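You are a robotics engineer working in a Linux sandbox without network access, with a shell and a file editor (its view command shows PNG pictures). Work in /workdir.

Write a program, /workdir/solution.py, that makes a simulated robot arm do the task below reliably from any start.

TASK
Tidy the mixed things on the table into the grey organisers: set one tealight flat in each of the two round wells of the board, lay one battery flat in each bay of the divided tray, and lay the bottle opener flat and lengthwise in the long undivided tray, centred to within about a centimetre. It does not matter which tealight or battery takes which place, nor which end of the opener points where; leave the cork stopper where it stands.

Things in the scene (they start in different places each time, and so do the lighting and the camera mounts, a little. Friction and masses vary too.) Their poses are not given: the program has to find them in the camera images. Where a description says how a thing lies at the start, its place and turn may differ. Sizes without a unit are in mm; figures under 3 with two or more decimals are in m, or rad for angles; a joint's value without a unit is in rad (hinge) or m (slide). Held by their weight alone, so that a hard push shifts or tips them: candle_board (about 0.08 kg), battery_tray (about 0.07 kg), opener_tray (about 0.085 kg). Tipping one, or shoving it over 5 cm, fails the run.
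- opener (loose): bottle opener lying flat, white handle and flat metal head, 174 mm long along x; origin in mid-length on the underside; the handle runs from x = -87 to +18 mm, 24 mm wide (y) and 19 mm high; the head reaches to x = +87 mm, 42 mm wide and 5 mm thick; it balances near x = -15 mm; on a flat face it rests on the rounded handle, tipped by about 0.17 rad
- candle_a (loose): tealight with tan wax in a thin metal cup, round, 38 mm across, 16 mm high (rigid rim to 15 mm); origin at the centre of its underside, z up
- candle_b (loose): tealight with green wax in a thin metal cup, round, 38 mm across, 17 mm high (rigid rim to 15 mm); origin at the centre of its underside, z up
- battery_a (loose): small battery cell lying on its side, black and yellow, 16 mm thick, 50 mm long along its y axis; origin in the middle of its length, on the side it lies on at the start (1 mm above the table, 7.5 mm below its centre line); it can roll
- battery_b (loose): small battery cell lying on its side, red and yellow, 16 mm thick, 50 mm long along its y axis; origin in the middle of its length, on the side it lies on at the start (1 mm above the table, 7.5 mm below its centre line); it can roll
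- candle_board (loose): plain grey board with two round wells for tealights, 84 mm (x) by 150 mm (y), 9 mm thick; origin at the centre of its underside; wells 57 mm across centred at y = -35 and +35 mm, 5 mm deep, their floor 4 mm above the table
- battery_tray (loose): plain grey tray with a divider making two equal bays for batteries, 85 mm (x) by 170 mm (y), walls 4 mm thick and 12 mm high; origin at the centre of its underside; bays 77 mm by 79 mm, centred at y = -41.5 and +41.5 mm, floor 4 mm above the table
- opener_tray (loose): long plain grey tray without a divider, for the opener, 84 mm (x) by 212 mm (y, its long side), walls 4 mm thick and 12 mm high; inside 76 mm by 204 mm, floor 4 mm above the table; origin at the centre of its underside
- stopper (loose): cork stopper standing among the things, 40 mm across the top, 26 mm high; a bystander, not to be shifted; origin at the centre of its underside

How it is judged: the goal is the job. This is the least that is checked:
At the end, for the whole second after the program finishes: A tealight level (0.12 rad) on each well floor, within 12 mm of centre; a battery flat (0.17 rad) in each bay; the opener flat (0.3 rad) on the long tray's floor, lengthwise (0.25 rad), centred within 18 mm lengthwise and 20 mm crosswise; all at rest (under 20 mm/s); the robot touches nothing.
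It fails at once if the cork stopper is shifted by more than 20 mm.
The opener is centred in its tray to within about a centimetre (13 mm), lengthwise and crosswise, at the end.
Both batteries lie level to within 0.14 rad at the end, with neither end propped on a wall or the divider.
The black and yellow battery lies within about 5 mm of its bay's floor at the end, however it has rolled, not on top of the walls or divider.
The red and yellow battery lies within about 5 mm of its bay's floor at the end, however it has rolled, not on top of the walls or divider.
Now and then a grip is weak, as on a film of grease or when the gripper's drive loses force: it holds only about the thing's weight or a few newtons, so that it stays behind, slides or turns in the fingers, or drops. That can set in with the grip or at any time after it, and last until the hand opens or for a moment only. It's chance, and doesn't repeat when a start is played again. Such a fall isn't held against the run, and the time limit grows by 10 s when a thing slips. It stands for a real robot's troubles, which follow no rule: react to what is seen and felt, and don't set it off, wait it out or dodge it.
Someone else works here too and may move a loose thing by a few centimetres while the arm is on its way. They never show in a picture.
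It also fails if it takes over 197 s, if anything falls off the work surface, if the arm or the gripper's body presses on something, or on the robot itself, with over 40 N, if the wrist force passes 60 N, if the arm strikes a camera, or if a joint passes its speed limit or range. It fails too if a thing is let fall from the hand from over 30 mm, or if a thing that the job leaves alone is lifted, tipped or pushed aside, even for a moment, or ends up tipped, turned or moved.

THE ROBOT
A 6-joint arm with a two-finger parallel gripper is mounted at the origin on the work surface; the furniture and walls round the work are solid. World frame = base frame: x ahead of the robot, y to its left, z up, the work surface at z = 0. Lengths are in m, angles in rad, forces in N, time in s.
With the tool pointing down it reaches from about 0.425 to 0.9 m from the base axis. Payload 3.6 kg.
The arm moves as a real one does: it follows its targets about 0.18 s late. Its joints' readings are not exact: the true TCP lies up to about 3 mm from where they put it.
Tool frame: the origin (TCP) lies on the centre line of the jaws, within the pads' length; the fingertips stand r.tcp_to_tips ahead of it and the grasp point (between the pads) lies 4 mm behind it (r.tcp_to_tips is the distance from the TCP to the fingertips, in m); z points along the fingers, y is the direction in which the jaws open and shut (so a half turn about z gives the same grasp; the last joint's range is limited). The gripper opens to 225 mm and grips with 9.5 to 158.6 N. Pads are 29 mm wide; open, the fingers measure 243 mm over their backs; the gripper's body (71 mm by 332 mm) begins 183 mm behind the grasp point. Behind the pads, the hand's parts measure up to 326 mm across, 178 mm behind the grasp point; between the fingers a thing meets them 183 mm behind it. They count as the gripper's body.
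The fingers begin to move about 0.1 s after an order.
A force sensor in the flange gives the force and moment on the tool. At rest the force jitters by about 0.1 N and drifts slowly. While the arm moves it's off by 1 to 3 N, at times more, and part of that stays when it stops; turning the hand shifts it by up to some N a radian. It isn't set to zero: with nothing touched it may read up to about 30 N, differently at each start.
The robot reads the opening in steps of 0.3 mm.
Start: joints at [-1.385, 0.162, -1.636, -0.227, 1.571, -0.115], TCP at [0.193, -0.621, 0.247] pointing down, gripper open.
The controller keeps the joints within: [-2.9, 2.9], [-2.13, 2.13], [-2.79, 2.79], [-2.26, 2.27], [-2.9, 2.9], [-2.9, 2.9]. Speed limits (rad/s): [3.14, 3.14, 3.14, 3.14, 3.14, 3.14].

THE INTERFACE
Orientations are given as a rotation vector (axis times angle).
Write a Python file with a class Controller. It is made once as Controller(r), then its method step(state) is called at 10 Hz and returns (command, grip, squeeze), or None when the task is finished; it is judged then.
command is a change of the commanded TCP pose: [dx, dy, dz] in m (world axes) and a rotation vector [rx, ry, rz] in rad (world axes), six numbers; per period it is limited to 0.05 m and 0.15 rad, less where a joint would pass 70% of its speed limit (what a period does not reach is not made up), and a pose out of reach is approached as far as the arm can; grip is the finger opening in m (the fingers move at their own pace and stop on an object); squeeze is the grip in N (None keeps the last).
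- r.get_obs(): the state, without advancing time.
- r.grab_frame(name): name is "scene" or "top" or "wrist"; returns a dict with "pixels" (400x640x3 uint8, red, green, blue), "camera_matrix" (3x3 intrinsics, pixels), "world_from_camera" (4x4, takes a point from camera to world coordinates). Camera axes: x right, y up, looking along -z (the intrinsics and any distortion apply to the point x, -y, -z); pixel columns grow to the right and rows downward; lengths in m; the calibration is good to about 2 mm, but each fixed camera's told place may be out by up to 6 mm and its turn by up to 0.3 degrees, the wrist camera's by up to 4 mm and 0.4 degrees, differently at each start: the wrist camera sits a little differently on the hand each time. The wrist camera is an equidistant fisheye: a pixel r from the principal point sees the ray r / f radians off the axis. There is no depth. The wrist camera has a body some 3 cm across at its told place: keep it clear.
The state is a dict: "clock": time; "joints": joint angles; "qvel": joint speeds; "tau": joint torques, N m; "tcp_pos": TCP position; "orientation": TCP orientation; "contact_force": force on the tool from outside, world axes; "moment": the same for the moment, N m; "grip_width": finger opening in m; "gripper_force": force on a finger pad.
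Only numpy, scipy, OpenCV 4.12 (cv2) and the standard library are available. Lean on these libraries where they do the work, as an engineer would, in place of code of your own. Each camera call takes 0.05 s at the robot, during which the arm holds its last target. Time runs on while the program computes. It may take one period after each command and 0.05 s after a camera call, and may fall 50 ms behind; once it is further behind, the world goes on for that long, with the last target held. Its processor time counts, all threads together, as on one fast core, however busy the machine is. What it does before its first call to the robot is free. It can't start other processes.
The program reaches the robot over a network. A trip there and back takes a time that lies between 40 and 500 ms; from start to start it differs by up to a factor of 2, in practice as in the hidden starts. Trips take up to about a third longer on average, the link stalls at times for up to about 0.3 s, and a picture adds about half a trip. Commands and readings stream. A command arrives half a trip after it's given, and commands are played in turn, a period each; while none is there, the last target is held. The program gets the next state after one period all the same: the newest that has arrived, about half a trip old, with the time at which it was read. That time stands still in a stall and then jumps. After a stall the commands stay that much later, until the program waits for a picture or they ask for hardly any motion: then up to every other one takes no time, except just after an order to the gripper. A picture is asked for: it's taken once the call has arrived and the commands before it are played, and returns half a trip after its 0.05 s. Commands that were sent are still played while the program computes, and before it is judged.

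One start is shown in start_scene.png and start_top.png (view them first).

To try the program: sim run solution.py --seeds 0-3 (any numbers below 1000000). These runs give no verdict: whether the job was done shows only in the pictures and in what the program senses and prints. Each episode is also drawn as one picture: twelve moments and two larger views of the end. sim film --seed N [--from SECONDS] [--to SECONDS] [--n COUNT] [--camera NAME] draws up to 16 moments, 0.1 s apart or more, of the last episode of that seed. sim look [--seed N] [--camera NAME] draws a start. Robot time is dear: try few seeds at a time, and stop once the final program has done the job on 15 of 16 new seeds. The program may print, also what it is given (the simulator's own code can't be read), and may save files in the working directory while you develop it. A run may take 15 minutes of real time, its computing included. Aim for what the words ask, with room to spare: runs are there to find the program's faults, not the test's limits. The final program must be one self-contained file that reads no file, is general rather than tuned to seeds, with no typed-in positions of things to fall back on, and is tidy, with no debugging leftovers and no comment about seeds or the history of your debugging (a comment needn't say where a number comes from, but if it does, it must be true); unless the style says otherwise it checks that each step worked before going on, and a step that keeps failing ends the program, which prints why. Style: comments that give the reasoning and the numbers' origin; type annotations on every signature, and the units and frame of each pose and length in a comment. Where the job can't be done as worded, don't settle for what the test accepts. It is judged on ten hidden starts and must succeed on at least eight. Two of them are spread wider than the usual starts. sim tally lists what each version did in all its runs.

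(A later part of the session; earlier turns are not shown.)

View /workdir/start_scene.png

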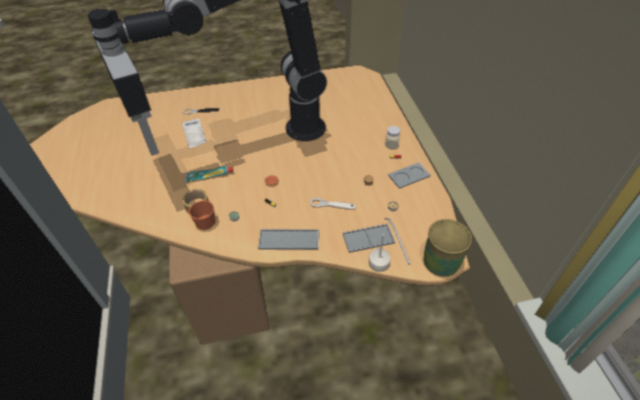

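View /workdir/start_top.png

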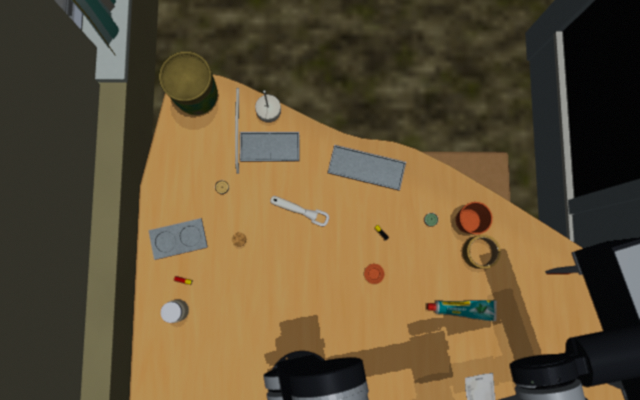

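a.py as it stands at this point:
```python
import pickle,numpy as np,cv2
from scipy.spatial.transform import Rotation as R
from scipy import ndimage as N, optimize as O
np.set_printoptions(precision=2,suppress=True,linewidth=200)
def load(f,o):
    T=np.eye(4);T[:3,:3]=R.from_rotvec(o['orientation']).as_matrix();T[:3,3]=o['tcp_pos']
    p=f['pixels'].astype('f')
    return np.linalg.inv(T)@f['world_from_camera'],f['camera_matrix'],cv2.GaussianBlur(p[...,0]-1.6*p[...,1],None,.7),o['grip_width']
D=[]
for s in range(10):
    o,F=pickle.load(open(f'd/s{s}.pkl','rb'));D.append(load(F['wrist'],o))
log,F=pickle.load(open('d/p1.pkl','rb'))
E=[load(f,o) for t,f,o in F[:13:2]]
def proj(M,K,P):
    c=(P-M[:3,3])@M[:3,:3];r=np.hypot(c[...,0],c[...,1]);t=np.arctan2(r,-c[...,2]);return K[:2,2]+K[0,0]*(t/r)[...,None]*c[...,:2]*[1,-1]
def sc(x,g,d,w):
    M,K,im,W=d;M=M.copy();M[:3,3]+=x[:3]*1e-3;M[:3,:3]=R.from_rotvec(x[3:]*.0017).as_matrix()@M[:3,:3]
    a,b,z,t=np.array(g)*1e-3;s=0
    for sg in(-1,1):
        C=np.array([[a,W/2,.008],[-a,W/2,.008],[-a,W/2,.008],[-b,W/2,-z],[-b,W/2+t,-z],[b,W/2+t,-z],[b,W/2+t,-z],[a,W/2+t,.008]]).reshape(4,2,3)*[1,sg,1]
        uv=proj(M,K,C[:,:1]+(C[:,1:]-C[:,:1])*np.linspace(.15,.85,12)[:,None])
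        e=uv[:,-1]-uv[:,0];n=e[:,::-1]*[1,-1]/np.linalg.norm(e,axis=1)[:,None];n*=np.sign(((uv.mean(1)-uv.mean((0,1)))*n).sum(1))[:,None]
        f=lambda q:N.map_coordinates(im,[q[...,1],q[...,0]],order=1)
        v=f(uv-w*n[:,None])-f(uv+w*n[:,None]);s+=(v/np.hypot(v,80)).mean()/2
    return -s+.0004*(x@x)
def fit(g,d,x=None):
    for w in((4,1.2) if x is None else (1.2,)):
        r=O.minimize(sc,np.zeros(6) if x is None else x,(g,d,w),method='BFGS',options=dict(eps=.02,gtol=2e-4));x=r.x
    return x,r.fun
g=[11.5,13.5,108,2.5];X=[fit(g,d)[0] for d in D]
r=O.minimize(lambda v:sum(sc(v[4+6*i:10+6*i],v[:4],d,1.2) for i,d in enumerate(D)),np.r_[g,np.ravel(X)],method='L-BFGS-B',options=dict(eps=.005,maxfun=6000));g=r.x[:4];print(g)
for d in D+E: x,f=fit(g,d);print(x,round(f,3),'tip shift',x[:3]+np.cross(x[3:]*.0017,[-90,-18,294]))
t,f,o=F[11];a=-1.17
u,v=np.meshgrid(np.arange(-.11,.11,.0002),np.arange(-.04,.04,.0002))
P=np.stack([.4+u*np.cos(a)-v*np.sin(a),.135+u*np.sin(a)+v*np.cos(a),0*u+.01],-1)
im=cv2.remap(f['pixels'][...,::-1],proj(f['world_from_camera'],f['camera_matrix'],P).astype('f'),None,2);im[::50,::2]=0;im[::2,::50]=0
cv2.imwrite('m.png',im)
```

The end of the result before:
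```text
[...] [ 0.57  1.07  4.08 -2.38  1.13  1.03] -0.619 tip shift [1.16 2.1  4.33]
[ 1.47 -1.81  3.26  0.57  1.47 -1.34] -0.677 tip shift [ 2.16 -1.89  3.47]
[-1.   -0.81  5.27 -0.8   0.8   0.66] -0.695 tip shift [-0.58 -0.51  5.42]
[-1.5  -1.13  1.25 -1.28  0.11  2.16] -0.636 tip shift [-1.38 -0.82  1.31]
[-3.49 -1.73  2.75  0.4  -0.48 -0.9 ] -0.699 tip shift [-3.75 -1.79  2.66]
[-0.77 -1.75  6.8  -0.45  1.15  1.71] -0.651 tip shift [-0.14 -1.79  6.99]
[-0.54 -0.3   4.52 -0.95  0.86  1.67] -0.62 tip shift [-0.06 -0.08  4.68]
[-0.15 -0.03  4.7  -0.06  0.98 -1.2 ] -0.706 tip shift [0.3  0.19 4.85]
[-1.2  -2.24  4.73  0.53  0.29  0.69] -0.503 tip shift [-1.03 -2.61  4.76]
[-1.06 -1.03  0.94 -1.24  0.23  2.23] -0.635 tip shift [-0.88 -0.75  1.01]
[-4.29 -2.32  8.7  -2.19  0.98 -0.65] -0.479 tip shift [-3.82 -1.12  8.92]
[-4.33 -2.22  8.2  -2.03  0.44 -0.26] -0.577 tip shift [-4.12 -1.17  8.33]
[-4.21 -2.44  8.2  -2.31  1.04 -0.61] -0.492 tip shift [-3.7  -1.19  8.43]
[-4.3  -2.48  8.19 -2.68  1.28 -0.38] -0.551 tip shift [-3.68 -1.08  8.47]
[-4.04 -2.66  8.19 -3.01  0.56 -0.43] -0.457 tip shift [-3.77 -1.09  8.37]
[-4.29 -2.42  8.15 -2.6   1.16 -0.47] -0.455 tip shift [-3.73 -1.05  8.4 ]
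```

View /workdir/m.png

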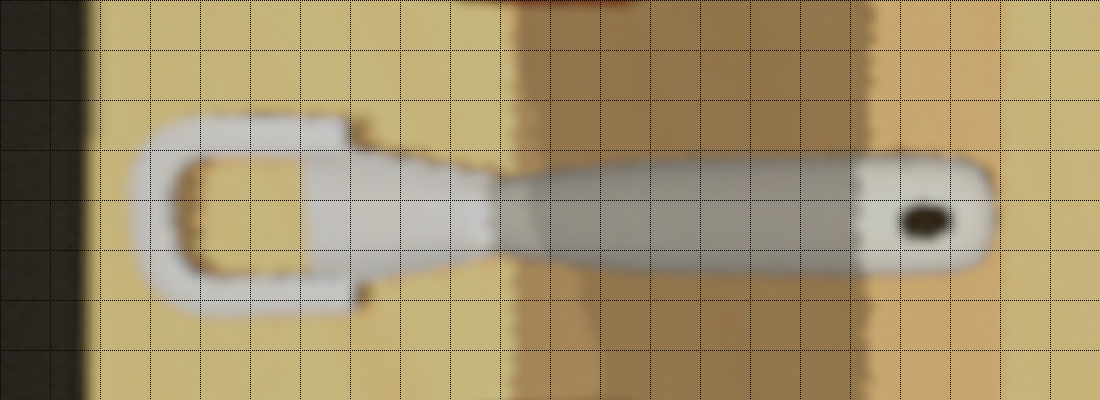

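```bash
cd /workdir; python3 - <<'E'
s=open('a.py').read()
s=s.replace("a,b,z,t=np.array(g)*1e-3;s=0","a,b,z,t,z0,t0,dy=np.array(g)*1e-3;s=0;W=W+2*dy;UV=[]").replace("[a,W/2+t,.008]","[a,W/2+t0,z0]").replace(",.008]",",z0]")
s=s.replace("        e=uv","        UV.append(uv);e=uv").replace("    return -s+","    if w==0:return np.array(UV)\n    return -s+")
s=s[:s.index("g=[11.5")]+'''
g=[13,14,97,3,2,2,0]
def cost(v): return sum(sc(v[7+6*i:13+6*i],v[:7],d,w) for i,d in enumerate(D))+sum(sc(v[31:37],v[:7],d,w) for d in E[1:4])+.01*np.sum(v[7:].reshape(-1,6).mean(0)**2)
v=np.r_[g,np.zeros(60)]
for w in(3,1.2):
    v=O.minimize(cost,v,method='L-BFGS-B',options=dict(eps=.005,maxfun=5000)).x;g=v[:7];print(g)
I=[]
for d in D+E:
    x,f=fit(g,d);print(x,round(f,3),'tip shift',x[:3]+np.cross(x[3:]*.0017,[-90,-18,294]))
    im=cv2.cvtColor(cv2.resize(np.clip(d[2]+128,0,255).astype('u1'),None,fx=5,fy=5,interpolation=2),8)
    for uv in sc(x,g,d,0).reshape(-1,2):cv2.circle(im,tuple((uv*5+2).round().astype(int)),2,(0,0,255),-1)
    I.append(im[1000:1450,650:2400])
cv2.imwrite('m.png',np.vstack([I[4],I[9],I[12]]))
'''
open('b.py','w').write(s)
E
time python3 b.py
```

View /workdir/m.png

```text
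[12.86 12.55 97.42  3.2   1.6   3.18 -0.65]
[13.31 13.02 96.82  2.34  3.67  1.88  0.16]
[ 2.   -1.12  0.51 -0.69  1.    2.04] -0.691 tip shift [ 2.56 -1.09  0.68]
[ 1.58  1.58 -0.08 -1.9   0.78  1.13] -0.623 tip shift [2.   2.36 0.1 ]
[ 2.63 -1.17 -0.78  1.44  1.03 -1.2 ] -0.677 tip shift [ 3.11 -1.71 -0.66]
[ 0.04 -0.45  1.15 -0.74  0.34  1.  ] -0.707 tip shift [ 0.24 -0.24  1.23]
[-0.42 -0.57 -2.97 -0.73 -0.41  2.42] -0.634 tip shift [-0.55 -0.58 -3.01]
[-2.46 -1.13 -1.36  1.13 -0.94 -0.7 ] -0.7 tip shift [-2.95 -1.59 -1.54]
[ 0.29 -1.49  2.79 -0.31  0.85  1.61] -0.668 tip shift [ 0.77 -1.58  2.93]
[ 0.56  0.21  0.45 -0.49  0.51  1.8 ] -0.625 tip shift [0.87 0.18 0.54]
[ 0.9   0.39  0.5   0.29  0.58 -1.17] -0.712 tip shift [1.15 0.42 0.58]
[-0.19 -2.14  0.62  0.32  0.07  0.71] -0.507 tip shift [-0.13 -2.41  0.62]
[ 0.02 -0.45 -3.31 -0.66 -0.3   2.47] -0.632 tip shift [-0.06 -0.5  -3.33]
[-0.71 -0.99 -1.49 -0.8  -0.02 -0.17] -0.6 tip shift [-0.73 -0.56 -1.47]
[-0.75 -1.03 -1.8  -0.94 -0.05  0.01] -0.692 tip shift [-0.78 -0.57 -1.78]
[-0.38 -0.95 -1.82 -0.58 -0.16 -0.08] -0.612 tip shift [-0.46 -0.65 -1.83]
[-0.54 -1.07 -1.81 -1.12  0.18  0.1 ] -0.665 tip shift [-0.45 -0.53 -1.75]
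[-0.52 -1.14 -2.02 -1.28  0.14  0.14] -0.578 tip shift [-0.45 -0.52 -1.96]
[-0.51 -0.93 -1.93 -0.8   0.05 -0.03] -0.571 tip shift [-0.49 -0.53 -1.9 ]

real	0m49.805s
user	1m15.859s
sys	0m0.687s
```

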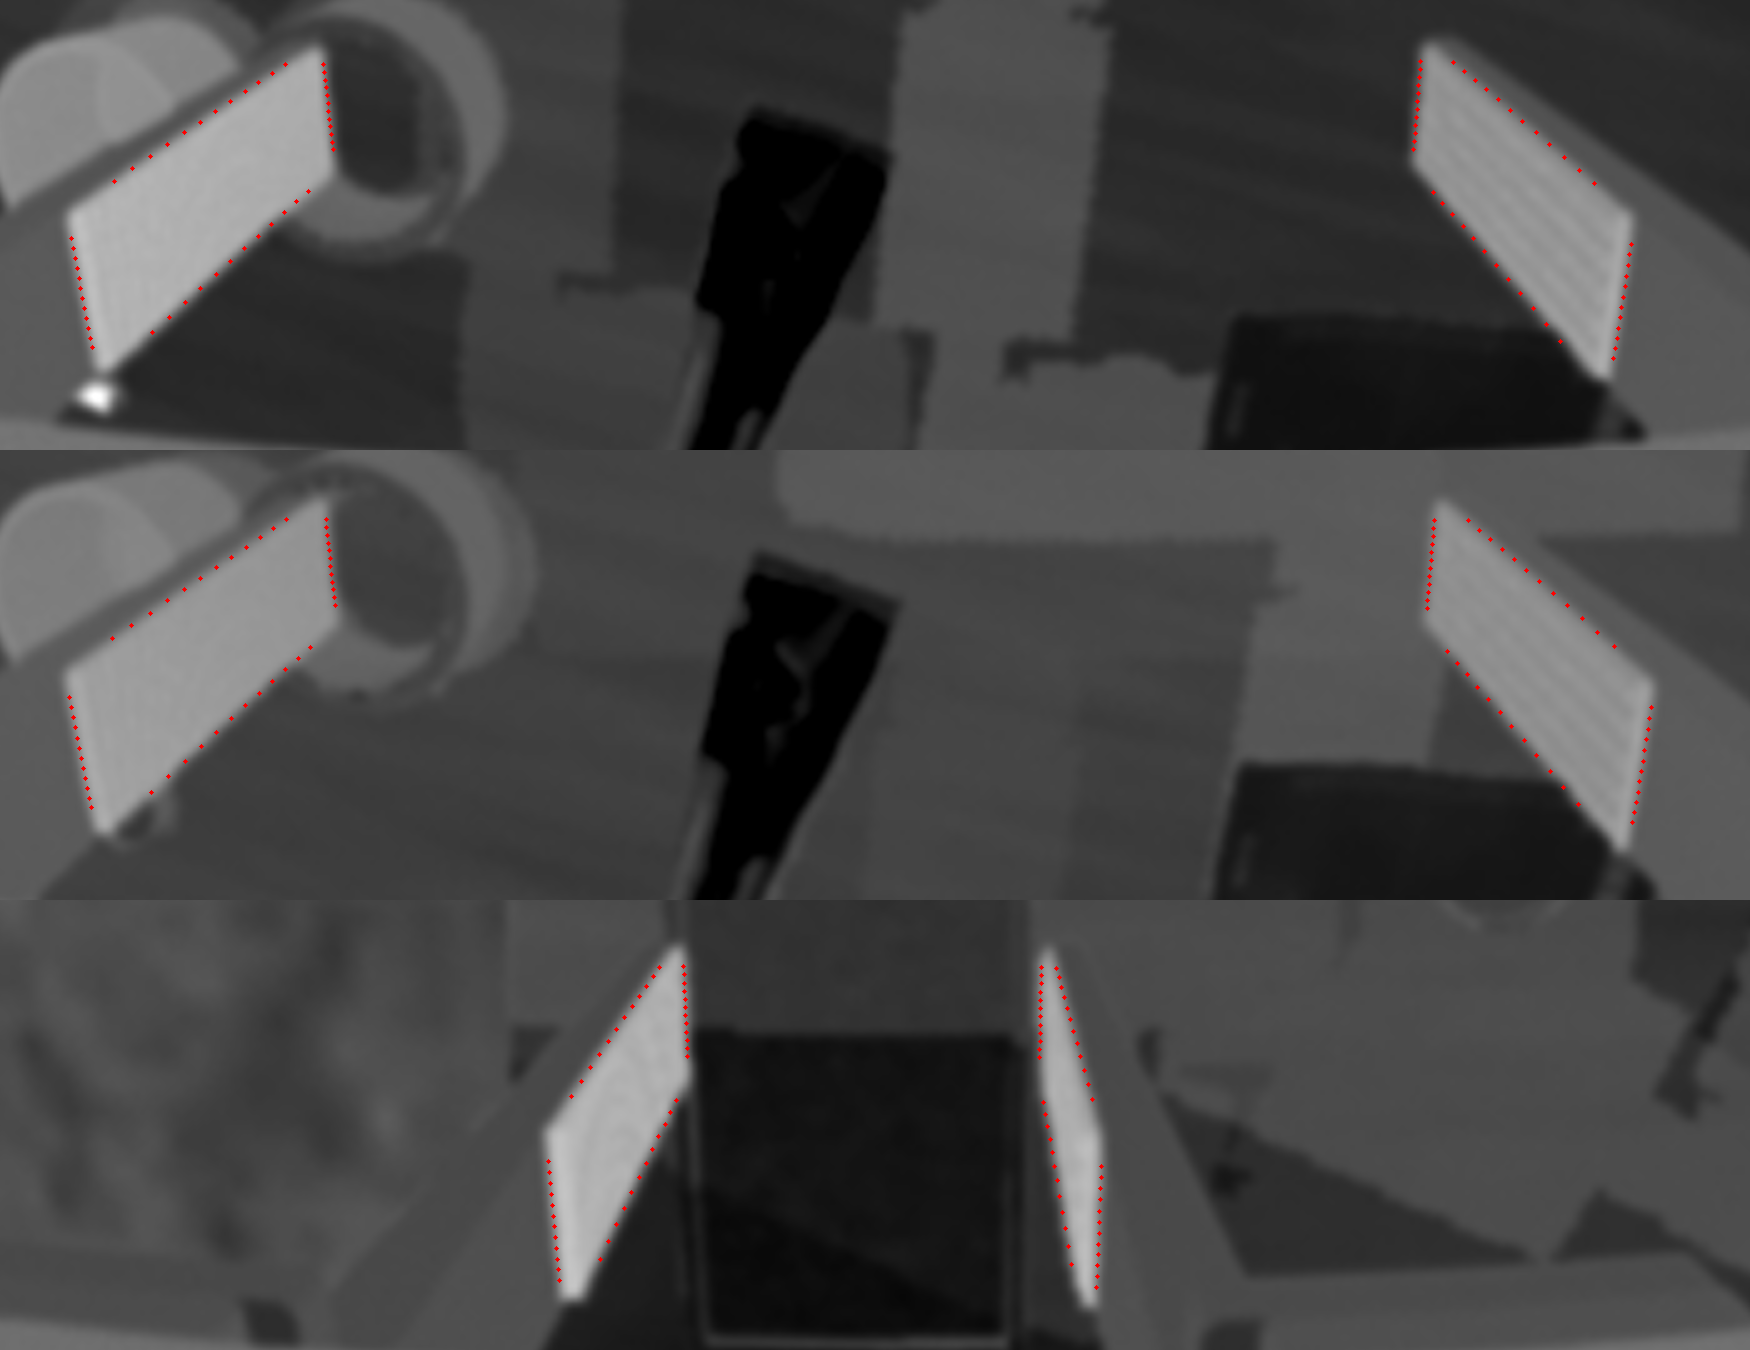

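```bash
cd /workdir; cat > part1.py <<'E'
"""Tidy two tealights, two batteries and a bottle opener into their grey organisers.

The top camera finds everything roughly.  The wrist camera, calibrated on the gripper's own
pads, measures each thing just before it is grasped, its organiser just before it is set down,
and the result afterwards.  A thing that slips is looked for and fetched again.

Units are m, rad, N and s.  Coordinates are in the world frame (z = 0 on the table) unless a
comment names another.  A "pose" is planar: (x, y, yaw).  Each thing has its "own frame", with
the origin at the centre of its underside and x along its long side.  The tool always points
down; the "hand frame" is its planar pose: origin under the TCP, jaws moving along y, camera
on the +x side.
"""
from collections.abc import Callable, Generator, Sequence
from itertools import product
from typing import Any, NamedTuple

import cv2
import numpy as np
from scipy import ndimage, optimize
from scipy.spatial.transform import Rotation

Array = np.ndarray
Command = tuple[Array, float, float]  # TCP change (m, rad, world), opening (m), squeeze (N)
Steps = Generator[Command, None, Any]  # an action: yields one command per period
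MM = 1e-3


# ---------------------------------------------------------------- planar geometry

def wrap(angle: Any, period: float = 2 * np.pi) -> Any:
    """The equivalent of `angle` (rad) that is nearest to zero."""
    return (angle + period / 2) % period - period / 2


def to_world(pose: Array, points: Any) -> Array:
    """Points (..., 2) given in the frame `pose` (..., 3), expressed in its parent frame (m)."""
    x, y = np.moveaxis(np.asarray(points, float), -1, 0)
    c, s = np.cos(pose[..., 2]), np.sin(pose[..., 2])
    return np.stack([pose[..., 0] + c * x - s * y, pose[..., 1] + s * x + c * y], -1)


def invert(pose: Array) -> Array:
    """The parent frame's pose as seen from the frame `pose` (m, rad)."""
    return np.r_[to_world(np.array([0, 0, -pose[2]]), -pose[:2]), -pose[2]]


def compose(pose: Array, local: Any) -> Array:
    """The pose `local`, given in the frame `pose`, expressed in its parent frame (m, rad)."""
    return np.r_[to_world(pose, local[:2]), pose[2] + local[2]]


def distance(a: Array, b: Array) -> float:
    """Horizontal distance (m) between two points or poses of one frame."""
    return float(np.hypot(a[0] - b[0], a[1] - b[1]))


def grid(xs: Any, ys: Any) -> Array:
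    """All pairs (x, y), as rows."""
    return np.stack(np.meshgrid(xs, ys), -1).reshape(-1, 2).astype(float)


def circle(count: int) -> Array:
    """Unit vectors spread evenly round a circle."""
    angles = np.arange(count) * 2 * np.pi / count
    return np.c_[np.cos(angles), np.sin(angles)]


# ---------------------------------------------------------------- what the things look like

class Cue(NamedTuple):
    """One piece of visual evidence for a thing, scored from 0 to 1."""
    kind: str  # "area": channel is high; "edge": higher inside; "line": lower than both sides
    channel: str  # key of View.channels
    points: Array  # (n, 2), m, own frame
    normals: Array  # (n, 2), outward unit vectors, own frame
    heights: tuple[float, float]  # m above the underside: where facing the camera, elsewhere
    contrast: float  # channel difference that counts as clear; negative if lower inside
    floor: float  # the score left if the cue is wholly missing


Outline = tuple[Array, Array]  # points (mm, own frame) and their outward unit normals


def area(channel: str, points: Array, height: float, floor: float = 0.02) -> Cue:
    """A patch of colour; `points` and `height` in mm, own frame."""
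    return Cue("area", channel, points * MM, 0 * points, (height * MM, height * MM), 1.0, floor)


def contour(kind: str, channel: str, parts: Sequence[Outline], heights: tuple[float, float],
            contrast: float, floor: float = 0.02) -> Cue:
    """An edge or a dark line along `parts`; `heights` in mm, own frame."""
    points, normals = (np.vstack(column) for column in zip(*parts))
    return Cue(kind, channel, points * MM, normals, (heights[0] * MM, heights[1] * MM),
               contrast, floor)


def ring(radius: float, x: float = 0.0, count: int = 20) -> Outline:
    """A circle round (x, 0); mm, own frame."""
    return circle(count) * radius + [x, 0], circle(count)


def flanks(x0: float, x1: float, half_width: float, count: int) -> Outline:
    """The two lines y = +-half_width from x0 to x1; mm, own frame."""
    points = grid(np.linspace(x0, x1, count), [-half_width, half_width])
    return points, np.sign(points) * [0, 1]


def crossbars(xs: Sequence[float], half_width: float, count: int) -> Outline:
    """Lines across the thing at each of `xs`; mm, own frame."""
    points = grid(xs, np.linspace(-half_width, half_width, count))
    return points, np.where(points < 0, -1.0, 1.0) * [1, 0]


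class Thing(NamedTuple):
    """Shape and appearance of a loose thing."""
    size: Array  # length, width, height; m, own frame
    period: float  # rad, the turn that leaves its look unchanged; 0 if it is round
    looks: list[list[Cue]]  # alternative appearances, each with its cheapest cue first
    gate: str  # channel that is high round its centre, to skip hopeless places quickly


def organiser(length: float, width: float, height: float, marks: Sequence[Outline]) -> Thing:
    """A grey rectangle with dark `marks` (well rims, divider) inside; mm, own frame."""
    a, b = length / 2, width / 2
    # The ends count apart from the flanks, as only the length tells the three organisers apart.
    cues = [area("grey", grid([12 - a, a - 12], [8 - b, b - 8]), 6),
            contour("edge", "cool", [flanks(6 - a, a - 6, b, 16)], (0, height), 0.2),
            contour("edge", "cool", [crossbars([-a, a], b - 5, 12)], (0, height), 0.2)]
    if marks:
        cues.append(contour("line", "light", marks, (8, 8), 0.05, floor=0.5))
    return Thing(np.array([length, width, height]) * MM, np.pi, [cues], "grey")


def battery(colour: str) -> Thing:
    """A cell whose last 18 mm at +x are yellow (measured in wrist pictures)."""
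    outline = [flanks(-21, 21, 8, 8), crossbars([-25, 25], 4, 4)]
    cues = [area("yellow", grid([12, 19], [-3, 3]), 12),
            area(colour, grid([-19, -12, -5, 2], [-3, 3]), 12),
            contour("edge", "blue", outline, (8, 9), -0.4)]
    return Thing(np.array([50, 16, 16]) * MM, 2 * np.pi, [cues], "near_yellow")


def tealight(looks: list[list[Cue]], gate: str) -> Thing:
    """A tealight with the given appearances."""
    return Thing(np.array([38, 38, 16]) * MM, 0.0, looks, gate)


WAX = circle(8) * 11  # mm, own frame: between wick and rim
# Sizes are the task's; the opener's outline was traced from a rectified wrist picture.
OPENER_OUTLINE = [
    contour("edge", "blue", [flanks(-78, -6, 12, 10)], (9, 11), 0.15),
    contour("edge", "blue", [flanks(47, 72, 20, 5), flanks(36, 36, 12, 1)], (8, 10), 0.15, 0.1),
    contour("edge", "blue", [crossbars([-86.5, 86.5], 5, 4)], (8, 10), 0.15, 0.2)]
THINGS = {
    "board": organiser(150, 84, 9, [ring(28.5, -35), ring(28.5, 35)]),
    "divided tray": organiser(170, 85, 12, [crossbars([0], 33, 10)]),
    "long tray": organiser(212, 84, 12, []),
    "black battery": battery("black"),
    "red battery": battery("red"),
    "opener": Thing(np.array([174, 42, 19]) * MM, 2 * np.pi,
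                    [[area("grey", grid([-60, -35, -10, 35], [-3, 3]), 14), *OPENER_OUTLINE]],
                    "grey"),
    "green tealight": tealight(
        [[area("green", WAX, 15), contour("edge", "warm", [ring(18.5)], (8, 15), -0.1)]],
        "near_green"),
    # Tan wax has the table's colour, so there only the cup's dark grey rim shows; on an
    # organiser it is the wax that stands out.
    "tan tealight": tealight(
        [[contour("line", "light", [ring(18.3, count=8)], (13, 15), 0.08, floor=0.4),
          area("tan", WAX, 15),
          contour("line", "light", [ring(18.3)], (13, 15), 0.08, floor=0.1),
          contour("line", "warm", [ring(18.3)], (13, 15), 0.02, floor=0.3)],
         [area("grey", circle(8) * 24, 6), area("tan", WAX, 15),
          contour("edge", "cool", [ring(17)], (15, 15), -0.2)]],
        "anywhere"),
    "stopper": Thing(np.array([40, 40, 26]) * MM, 0.0,
                     [[area("mottled", WAX, 26), area("cork", WAX, 26),
                       contour("edge", "light", [ring(20)], (20, 26), -0.1, floor=0.1),
                       contour("edge", "warm", [ring(20)], (20, 26), 0.05, floor=0.1)]],
                     "cork"),
}
HOME = {"black battery": "divided tray", "red battery": "divided tray", "opener": "long tray",
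        "green tealight": "board", "tan tealight": "board"}
ORGANISERS = ("board", "divided tray", "long tray")


# ---------------------------------------------------------------- vision

def ramp(value: Array, zero: float, one: float) -> Array:
    """A soft threshold: 0 at `zero`, 1 at `one`."""
    return np.clip((value - zero) / (one - zero), 0, 1)


def colour_channels(pixels: Array) -> dict[str, Array]:
    """Per-pixel evidence.  Logarithms and ratios keep it much the same in light and in shadow;
    the ramps lie between the values the things and the wood showed in practice pictures."""
    r, g, b = cv2.split(np.log(pixels.astype(np.float32) + 6))  # +6 damps noise in the dark
    warm, cool = r - g, b - (r + g) / 2
    wood = ramp(cool, -0.2, -0.32) * ramp(cool, -1.5, -1.2)
    yellow = ramp(g - b, 0.8, 1.3) * ramp(warm, 0.45, 0.3)
    green = ramp(g - np.maximum(r, b), 0.01, 0.07)
    near = np.ones((13, 13), np.uint8)
    return {"light": r, "blue": b, "warm": warm, "cool": cool,
            "grey": ramp(cool, -0.36, -0.2),
            "yellow": yellow, "near_yellow": cv2.dilate(yellow, near, iterations=2),
            "green": green, "near_green": cv2.dilate(green, near),
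            "red": ramp(warm, 0.6, 1.0),
            "black": ramp(r, np.log(95), np.log(55)),
            "wood": wood * ramp(warm, 0.65, 0.5),
            "tan": wood * ramp(warm, 0.4, 0.25) * ramp(warm, -0.1, -0.02),
            "cork": wood * ramp(warm, 0.7, 0.55) * ramp(warm, 0.1, 0.25),
            "mottled": ramp(cv2.blur(np.abs(g - cv2.blur(g, (7, 7))), (3, 3)), 0.008, 0.025),
            "anywhere": np.ones_like(r)}


def project(points: Array, camera: Array, matrix: Array, fisheye: bool) -> Array:
    """Pixels (column, row) of points (..., 3; m) in the frame of the 4x4 pose `camera`."""
    local = (points - camera[:3, 3]) @ camera[:3, :3]
    if fisheye:
        radius = np.hypot(local[..., 0], local[..., 1]) + 1e-9
        scale = np.arctan2(radius, -local[..., 2]) / radius
    else:
        scale = -1 / local[..., 2]
    return matrix[:2, 2] + local[..., :2] * scale[..., None] * [matrix[0, 0], -matrix[1, 1]]


def sample(image: Array, pixels: Array) -> Array:
    """Bilinear values at pixels (..., 2); NaN outside the picture."""
    return ndimage.map_coordinates(image, [pixels[..., 1], pixels[..., 0]], order=1, cval=np.nan)


class Sighting(NamedTuple):
    """A thing as found in one picture."""
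    pose: Array  # m, rad, world
    score: float  # 0 to 1


class View:
    """One calibrated picture, in which things are found by fitting their cues."""

    HIDDEN = 0.25  # score of a point that cannot be seen: between a match and a mismatch
    REACH = 3 * MM  # how far to each side of a contour it is probed: a top-camera pixel

    def __init__(self, frame: dict[str, Any], camera: Array, fisheye: bool) -> None:
        """`camera` is the 4x4 world pose (m) of the camera."""
        self.camera, self.matrix, self.fisheye = camera, frame["camera_matrix"], fisheye
        self.channels = colour_channels(frame["pixels"])

    def hide(self, solids: Sequence[Array]) -> None:
        """Blank out what lies behind convex solids, each given by corners (n, 3; m, world)."""
        mask = np.zeros(self.channels["light"].shape, np.uint8)
        for corners in solids:
            pixels = project(corners, self.camera, self.matrix, self.fisheye)
            cv2.fillConvexPoly(mask, cv2.convexHull(pixels.round().astype(np.int32)), 1)
        for channel in self.channels.values():
            channel[mask > 0] = np.nan

    def read(self, channel: str, points: Array, z: Any) -> Array:
        """A channel's values at points (..., 2) and heights `z` (m, world)."""
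        heights = np.broadcast_to(z, points.shape[:-1])[..., None]
        pixels = project(np.concatenate([points, heights], -1),
                         self.camera, self.matrix, self.fisheye)
        return sample(self.channels[channel], pixels)

    def rate(self, cue: Cue, poses: Array, base: float, reach: float) -> Array:
        """A cue's score for each of `poses` (n, 3; world), the underside at height `base` (m),
        with contours probed `reach` (m) to each side."""
        points = to_world(poses[:, None], cue.points)
        if cue.kind == "area":
            values = self.read(cue.channel, points, base + cue.heights[0])
        else:
            normals = to_world(poses[:, None] * [0, 0, 1], cue.normals)
            # A side that faces the camera is outlined by its foot, any other by its top.
            facing = np.sum(normals * (self.camera[:2, 3] - points), -1) > 0
            z = base + np.where(facing, *cue.heights)
            inner = self.read(cue.channel, points - reach * normals, z)
            outer = self.read(cue.channel, points + reach * normals, z)
            if cue.kind == "edge":
                step = (inner - outer) / cue.contrast
            else:
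                step = ((inner + outer) / 2 - self.read(cue.channel, points, z)) / cue.contrast
            values = step / np.hypot(step, 1)  # saturates, so no single strong edge can win
        mean = np.where(np.isnan(values), self.HIDDEN, values).mean(1)
        return cue.floor + (1 - cue.floor) * np.maximum(mean, 0)

    def refine(self, thing: Thing, cues: list[Cue], pose: Array, base: float) -> Sighting:
        """Climb from `pose` (world) to the best fit nearby, the underside at `base` (m)."""
        # One unit moves the thing, or turns its ends, by 1 mm.
        units = np.diag([MM, MM, 2 * MM / thing.size[0]])[:3 if thing.period else 2]
        simplex = np.vstack([np.zeros(len(units)), 1.5 * np.eye(len(units))])

        def loss(shift: Array, reach: float) -> float:
            trial = (pose + shift @ units)[None]
            return -float(np.prod([self.rate(cue, trial, base, reach) for cue in cues]))

        # A wrist pixel spans little over 1 mm, so its contours are probed more closely.
        best = optimize.minimize(loss, simplex[0], (2 * MM if self.fisheye else self.REACH,),
                                 "Nelder-Mead", options={"initial_simplex": simplex,
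                                                         "xatol": 0.2, "fatol": 0.01})
        return Sighting(pose + best.x @ units, -best.fun)

    def find(self, name: str, places: Array, base: float = 0.0, count: int = 1) -> list[Sighting]:
        """Up to `count` separate fits per look, best first, with the thing centred near one of
        `places` (n, 2; m, world) and its underside at height `base` (m)."""
        thing = THINGS[name]
        places = places[~(self.read(thing.gate, places, base + thing.size[2] / 2) < 0.3)]
        turn = min(0.2, 9 * MM / thing.size[0])  # rad: the ends move 4.5 mm a step at most
        yaws = np.arange(0, thing.period or turn, turn)
        found = []
        for cues in thing.looks:
            poses = np.c_[np.repeat(places, len(yaws), 0), np.tile(yaws, len(places))]
            scores = np.ones(len(poses))
            for cue in cues:  # each cue thins out the candidates for the dearer ones after it
                scores = scores * self.rate(cue, poses, base, self.REACH)
                keep = np.argsort(-scores)[:max(400, len(poses) // 20)]
                poses, scores = poses[keep], scores[keep]
            for _ in range(count):
                if len(poses):
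                    found.append(self.refine(thing, cues, poses[0], base))
                    poses = poses[np.hypot(*(poses - poses[0])[:, :2].T) > thing.size[1]]
        return sorted(found, key=lambda sighting: -sighting.score)


def calibrate_wrist(frame: dict[str, Any], tool: Array, opening: float) -> tuple[Array, float]:
    """Correct the wrist camera's told mount by fitting the outlines of the two red pads.

    `tool` is the 4x4 world pose of the TCP and `opening` the jaws' (m) when the picture was
    taken.  Returns the true camera's 4x4 pose in the told one's frame, and the fit's score.
    """
    told = np.linalg.inv(tool) @ frame["world_from_camera"]
    pixels = frame["pixels"].astype(np.float32)
    redness = cv2.GaussianBlur(pixels[..., 0] - 1.6 * pixels[..., 1], None, 0.7)
    # The red part of a pad (m, tool frame), fitted to pictures from ten different mounts.
    x, face, back, tip, root = 13.2 * MM, opening / 2, opening / 2 + 2.3 * MM, 3.7 * MM, -97 * MM
    pad = np.array([[[x, face, tip], [-x, face, tip]], [[-x, face, tip], [-x, face, root]],
                    [[-x, back, root], [x, back, root]], [[x, back, root], [x, back, tip]]])
    ends = np.stack([pad, pad * [1, -1, 1]])  # finger, edge, end, xyz
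    along = np.linspace(0.15, 0.85, 12)[:, None]
    points = ends[:, :, :1] * (1 - along) + ends[:, :, 1:] * along

    def correction(error: Array) -> Array:
        """4x4 pose for a shift in mm and a turn in tenths of a degree, camera frame."""
        pose = np.eye(4)
        pose[:3, :3] = Rotation.from_rotvec(error[3:] / 10, degrees=True).as_matrix()
        pose[:3, 3] = error[:3] * MM
        return pose

    def loss(error: Array, reach: float) -> float:
        edges = project(points, told @ correction(error), frame["camera_matrix"], True)
        normals = (edges[:, :, -1:] - edges[:, :, :1])[..., ::-1] * [1, -1]
        outward = np.sum(normals * (edges - edges.mean((1, 2), keepdims=True)), -1, keepdims=True)
        offset = reach * np.sign(outward) * normals / np.linalg.norm(normals, axis=-1)[..., None]
        step = sample(redness, edges - offset) - sample(redness, edges + offset)
        # The stated bounds are 4 of these units each; a weak prior settles what the pads do not.
        return float(4e-4 * error @ error - np.mean(step / np.hypot(step, 80)))

    error = np.zeros(6)
    for reach in (4.0, 1.2):  # pixels: wide enough to catch the edges, then precise
        best = optimize.minimize(loss, error, (reach,), "BFGS", options={"eps": 0.02, "gtol": 2e-4})
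        error = best.x
    return correction(error), -best.fun


def table_places(top: View) -> Array:
    """Points 4 mm apart (n, 2; m, world) on the table top ahead of the robot."""
    xs, ys = np.arange(0.08, 0.86, 4 * MM), np.arange(-0.62, 0.62, 4 * MM)
    places = grid(xs, ys)
    light = top.read("light", places, 0.0)
    wood = (top.read("wood", places, 0.0) > 0.5) & (light > np.nanpercentile(light, 70) - 0.5)
    # Shadows and things make holes in the lit wood; the hull of its largest patch fills them.
    labels, _ = ndimage.label(ndimage.binary_opening(wood.reshape(len(ys), -1), iterations=2))
    largest = labels == 1 + np.argmax(np.bincount(labels.ravel())[1:])
    table = largest.astype(np.uint8)
    cv2.fillConvexPoly(table, cv2.convexHull(cv2.findNonZero(table)), 1)
    return places[(table.ravel() > 0) & (np.hypot(*places.T) > 0.22)]  # clear of the arm's base


def survey(top: View) -> dict[str, list[Sighting]]:
    """Candidates for every thing in a picture from the top camera, best first."""
    places = table_places(top)
    found = {name: top.find(name, places, count=3) for name in THINGS}

    def merit(choice: tuple[Sighting, ...]) -> float:
        apart = all(distance(choice[i - 1].pose, choice[i].pose) > 0.08 for i in range(3))
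        return apart * float(np.prod([sighting.score for sighting in choice]))

    # The organisers resemble one another, so they are chosen together, a width apart at least.
    for name, sighting in zip(ORGANISERS, max(product(*(found[name] for name in ORGANISERS)),
                                              key=merit, default=())):
        found[name] = [sighting]
    return found
E
cat > t_top.py <<'E'
import os;os.environ['OMP_NUM_THREADS']=os.environ['OPENBLAS_NUM_THREADS']='1'
import pickle,time,sys,numpy as np,cv2
from multiprocessing import Pool
from part1 import *
def one(s):
    f=dict(pickle.load(open(f'd/s{s if s<10 else 3}.pkl','rb'))[1]['top'])
    if s>=10: f['pixels']=cv2.imread(f'd/top{s}.png')[...,::-1].copy(); f['world_from_camera'][2,3]=1.484
    t=time.process_time();v=View(f,f['world_from_camera'],False);r=survey(v);t=time.process_time()-t
    im=f['pixels'][...,::-1].copy()
    for (n,L),c in zip(r.items(),[(255,0,0),(0,255,0),(0,0,255),(0,0,0),(0,0,255),(255,0,255),(0,255,0),(255,255,255),(255,0,0)]):
        if not L: continue
        a,b=THINGS[n].size[:2]/2+.006;P=to_world(L[0].pose,[[a,b],[-a,b],[-a,-b],[a,-b],[a+.01,0]])
        cv2.polylines(im,[(project(np.c_[P,np.full(5,.01)],v.camera,v.matrix,False)*16).astype('i')],True,c,1,16,4)
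    im=im[70:330,130:510].copy();cv2.putText(im,str(s),(300,30),0,1,(255,255,255))
    return im,f'{s:2d} {t:.1f}s '+' | '.join(' '.join(f'{x.score:.2f}' for x in L[:2]) for L in r.values())
a,b=map(int,sys.argv[1:3])
R=Pool(4).map(one,range(a,b));print(list(THINGS));print('\n'.join(r[1] for r in R));I=[r[0] for r in R]
for k in range(len(I)//25): cv2.imwrite(f'm{k}.png',np.vstack([np.hstack(I[k*25+i:k*25+i+5]) for i in range(0,25,5)]))
E
python3 t_top.py 0 50
```

View /workdir/m0.png

```text
['board', 'divided tray', 'long tray', 'black battery', 'red battery', 'opener', 'green tealight', 'tan tealight', 'stopper']
 0 2.2s 0.69 | 0.71 | 0.88 | 0.89 0.33 | 0.89 0.08 | 0.88 0.38 | 0.97 0.73 | 0.52 0.31 | 0.72 0.06
 1 2.0s 0.67 | 0.77 | 0.88 | 0.93 0.37 | 0.93 0.09 | 0.90 0.37 | 0.97 0.68 | 0.37 0.20 | 0.66 0.11
 2 1.9s 0.70 | 0.82 | 0.87 | 0.91 0.32 | 0.93 0.09 | 0.90 0.39 | 0.97 0.71 | 0.42 0.17 | 0.46 0.21
 3 1.8s 0.72 | 0.69 | 0.86 | 0.90 0.28 | 0.93 0.08 | 0.24 0.17 | 0.85 0.74 | 0.44 0.25 | 0.82 0.11
 4 2.2s 0.70 | 0.72 | 0.87 | 0.90 0.38 | 0.95 0.10 | 0.39 0.27 | 0.71 0.71 | 0.28 0.21 | 0.81 0.16
 5 1.8s 0.70 | 0.79 | 0.85 | 0.91 0.41 | 0.93 0.08 | 0.90 0.34 | 0.95 0.69 | 0.39 0.33 | 0.53 0.31
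 6 2.0s 0.66 | 0.78 | 0.83 | 0.90 0.25 | 0.86 0.05 | 0.87 0.18 | 0.95 0.59 | 0.33 0.32 | 0.79 0.20
 7 1.7s 0.74 | 0.59 | 0.89 | 0.93 0.57 | 0.93 0.07 | 0.90 0.21 | 0.98 0.69 | 0.53 0.26 | 0.71 0.12
 8 2.2s 0.72 | 0.75 | 0.87 | 0.90 0.28 | 0.95 0.08 | 0.89 0.28 | 0.95 0.69 | 0.36 0.19 | 0.55 0.20
 9 1.9s 0.69 | 0.59 | 0.87 | 0.92 0.35 | 0.94 0.07 | 0.90 0.39 | 0.97 0.68 | 0.47 0.30 | 0.63 0.17
10 1.7s 0.64 | 0.57 | 0.85 | 0.85 0.19 | 0.86 0.04 | 0.90 0.30 | 0.96 0.62 | 0.34 0.11 | 0.42 0.16
11 2.1s 0.66 | 0.75 | 0.84 | 0.91 0.33 | 0.92 0.07 | 0.89 0.38 | 0.97 0.73 | 0.49 0.25 | 0.55 0.21
12 2.2s 0.70 | 0.65 | 0.86 | 0.87 0.44 | 0.88 0.08 | 0.89 0.24 | 0.97 0.69 | 0.38 0.21 | 0.65 0.22
13 1.8s 0.67 | 0.67 | 0.86 | 0.84 0.21 | 0.86 0.04 | 0.32 0.19 | 0.96 0.63 | 0.52 0.31 | 0.56 0.16
14 1.6s 0.66 | 0.80 | 0.84 | 0.88 0.23 | 0.93 0.07 | 0.18 0.18 | 0.97 0.70 | 0.43 0.25 | 0.61 0.17
15 1.7s 0.65 | 0.66 | 0.80 | 0.67 0.20 | 0.89 0.04 | 0.87 0.19 | 0.95 0.71 | 0.34 0.29 | 0.67 0.19
16 1.8s 0.69 | 0.57 | 0.84 | 0.90 0.28 | 0.93 0.10 | 0.89 0.36 | 0.96 0.69 | 0.34 0.23 | 0.85 0.30
17 1.8s 0.68 | 0.76 | 0.86 | 0.86 0.33 | 0.88 0.04 | 0.88 0.22 | 0.96 0.67 | 0.48 0.26 | 0.61 0.11
18 1.6s 0.65 | 0.61 | 0.82 | 0.87 0.29 | 0.90 0.06 | 0.91 0.12 | 0.97 0.69 | 0.31 0.26 | 0.81 0.06
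19 1.7s 0.66 | 0.76 | 0.83 | 0.86 0.45 | 0.82 0.06 | 0.88 0.21 | 0.96 0.55 | 0.41 0.29 | 0.54 0.08
20 2.1s 0.55 | 0.55 | 0.87 | 0.89 0.30 | 0.87 0.02 | 0.89 0.38 | 0.96 0.72 | 0.36 0.29 | 0.74 0.18
21 1.9s 0.66 | 0.72 | 0.82 | 0.92 0.53 | 0.81 0.09 | 0.87 0.31 | 0.95 0.32 | 0.29 0.23 | 0.67 0.12
22 2.1s 0.69 | 0.77 | 0.83 | 0.90 0.39 | 0.95 0.11 | 0.90 0.33 | 0.96 0.68 | 0.29 0.22 | 0.75 0.16
23 1.8s 0.64 | 0.64 | 0.86 | 0.87 0.35 | 0.93 0.06 | 0.91 0.31 | 0.97 0.69 | 0.32 0.20 | 0.26 0.26
24 2.0s 0.71 | 0.67 | 0.86 | 0.95 0.36 | 0.93 0.08 | 0.86 0.43 | 0.94 0.66 | 0.32 0.22 | 0.51 0.29
25 1.8s 0.61 | 0.50 | 0.83 | 0.71 0.22 | 0.81 0.05 | 0.87 0.23 | 0.96 0.59 | 0.23 0.13 | 0.60 0.19
26 2.0s 0.64 | 0.69 | 0.83 | 0.85 0.29 | 0.90 0.05 | 0.31 0.15 | 0.97 0.69 | 0.38 0.27 | 0.60 0.20
27 1.8s 0.70 | 0.62 | 0.85 | 0.92 0.47 | 0.92 0.06 | 0.89 0.31 | 0.97 0.71 | 0.29 0.12 | 0.61 0.10
28 2.1s 0.70 | 0.81 | 0.87 | 0.93 0.38 | 0.92 0.06 | 0.90 0.49 | 0.97 0.71 | 0.44 0.33 | 0.53 0.10
29 1.8s 0.71 | 0.70 | 0.88 | 0.88 0.42 | 0.91 0.09 | 0.19 0.16 | 0.97 0.65 | 0.33 0.22 | 0.69 0.08
30 2.1s 0.67 | 0.57 | 0.84 | 0.88 0.31 | 0.90 0.09 | 0.92 0.35 | 0.96 0.65 | 0.51 0.27 | 0.53 0.18
31 2.0s 0.71 | 0.60 | 0.88 | 0.91 0.36 | 0.92 0.08 | 0.91 0.35 | 0.97 0.69 | 0.45 0.27 | 0.56 0.16
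32 1.8s 0.72 | 0.78 | 0.86 | 0.92 0.44 | 0.93 0.07 | 0.86 0.29 | 0.96 0.72 | 0.23 0.19 | 0.65 0.33
33 1.9s 0.68 | 0.73 | 0.85 | 0.90 0.34 | 0.94 0.08 | 0.90 0.40 | 0.97 0.70 | 0.38 0.29 | 0.61 0.19
34 1.7s 0.66 | 0.71 | 0.83 | 0.63 0.21 | 0.60 0.05 | 0.88 0.14 | 0.96 0.55 | 0.34 0.25 | 0.59 0.18
35 1.7s 0.66 | 0.77 | 0.82 | 0.74 0.14 | 0.88 0.07 | 0.87 0.12 | 0.96 0.40 | 0.37 0.22 | 0.59 0.17
36 2.4s 0.67 | 0.70 | 0.85 | 0.83 0.29 | 0.89 0.06 | 0.90 0.28 | 0.96 0.63 | 0.36 0.11 | 0.75 0.20
37 1.9s 0.71 | 0.77 | 0.87 | 0.91 0.37 | 0.94 0.08 | 0.90 0.37 | 0.97 0.68 | 0.38 0.37 | 0.67 0.09
38 1.8s 0.69 | 0.75 | 0.85 | 0.84 0.28 | 0.87 0.07 | 0.89 0.36 | 0.96 0.61 | 0.41 0.24 | 0.68 0.18
39 1.8s 0.65 | 0.75 | 0.85 | 0.88 0.28 | 0.93 0.07 | 0.36 0.14 | 0.97 0.71 | 0.39 0.26 | 0.54 0.17
40 2.0s 0.67 | 0.80 | 0.85 | 0.83 0.29 | 0.91 0.06 | 0.88 0.20 | 0.97 0.67 | 0.45 0.29 | 0.64 0.20
41 1.8s 0.67 | 0.72 | 0.81 | 0.68 0.21 | 0.92 0.06 | 0.87 0.21 | 0.96 0.60 | 0.33 0.11 | 0.68 0.10
42 1.9s 0.67 | 0.52 | 0.85 | 0.80 0.25 | 0.85 0.05 | 0.89 0.22 | 0.95 0.52 | 0.46 0.27 | 0.73 0.18
43 1.7s 0.71 | 0.80 | 0.86 | 0.89 0.36 | 0.94 0.10 | 0.91 0.41 | 0.97 0.66 | 0.25 0.18 | 0.81 0.16
44 2.2s 0.70 | 0.78 | 0.88 | 0.91 0.27 | 0.92 0.08 | 0.90 0.41 | 0.97 0.69 | 0.42 0.23 | 0.46 0.15
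45 2.1s 0.68 | 0.79 | 0.87 | 0.90 0.36 | 0.87 0.07 | 0.89 0.38 | 0.97 0.70 | 0.39 0.24 | 0.40 0.15
46 1.8s 0.76 | 0.65 | 0.89 | 0.93 0.34 | 0.94 0.02 | 0.89 0.39 | 0.97 0.78 | 0.49 0.26 | 0.53 0.13
47 1.8s 0.68 | 0.81 | 0.89 | 0.91 0.32 | 0.93 0.07 | 0.89 0.16 | 0.97 0.70 | 0.58 0.31 | 0.70 0.08
48 1.7s 0.67 | 0.69 | 0.85 | 0.90 0.36 | 0.92 0.07 | 0.36 0.19 | 0.96 0.70 | 0.48 0.13 | 0.71 0.18
49 1.7s 0.69 | 0.78 | 0.86 | 0.84 0.02 | 0.91 0.02 | 0.89 0.17 | 0.97 0.59 | 0.52 0.22 | 0.53 0.15
```

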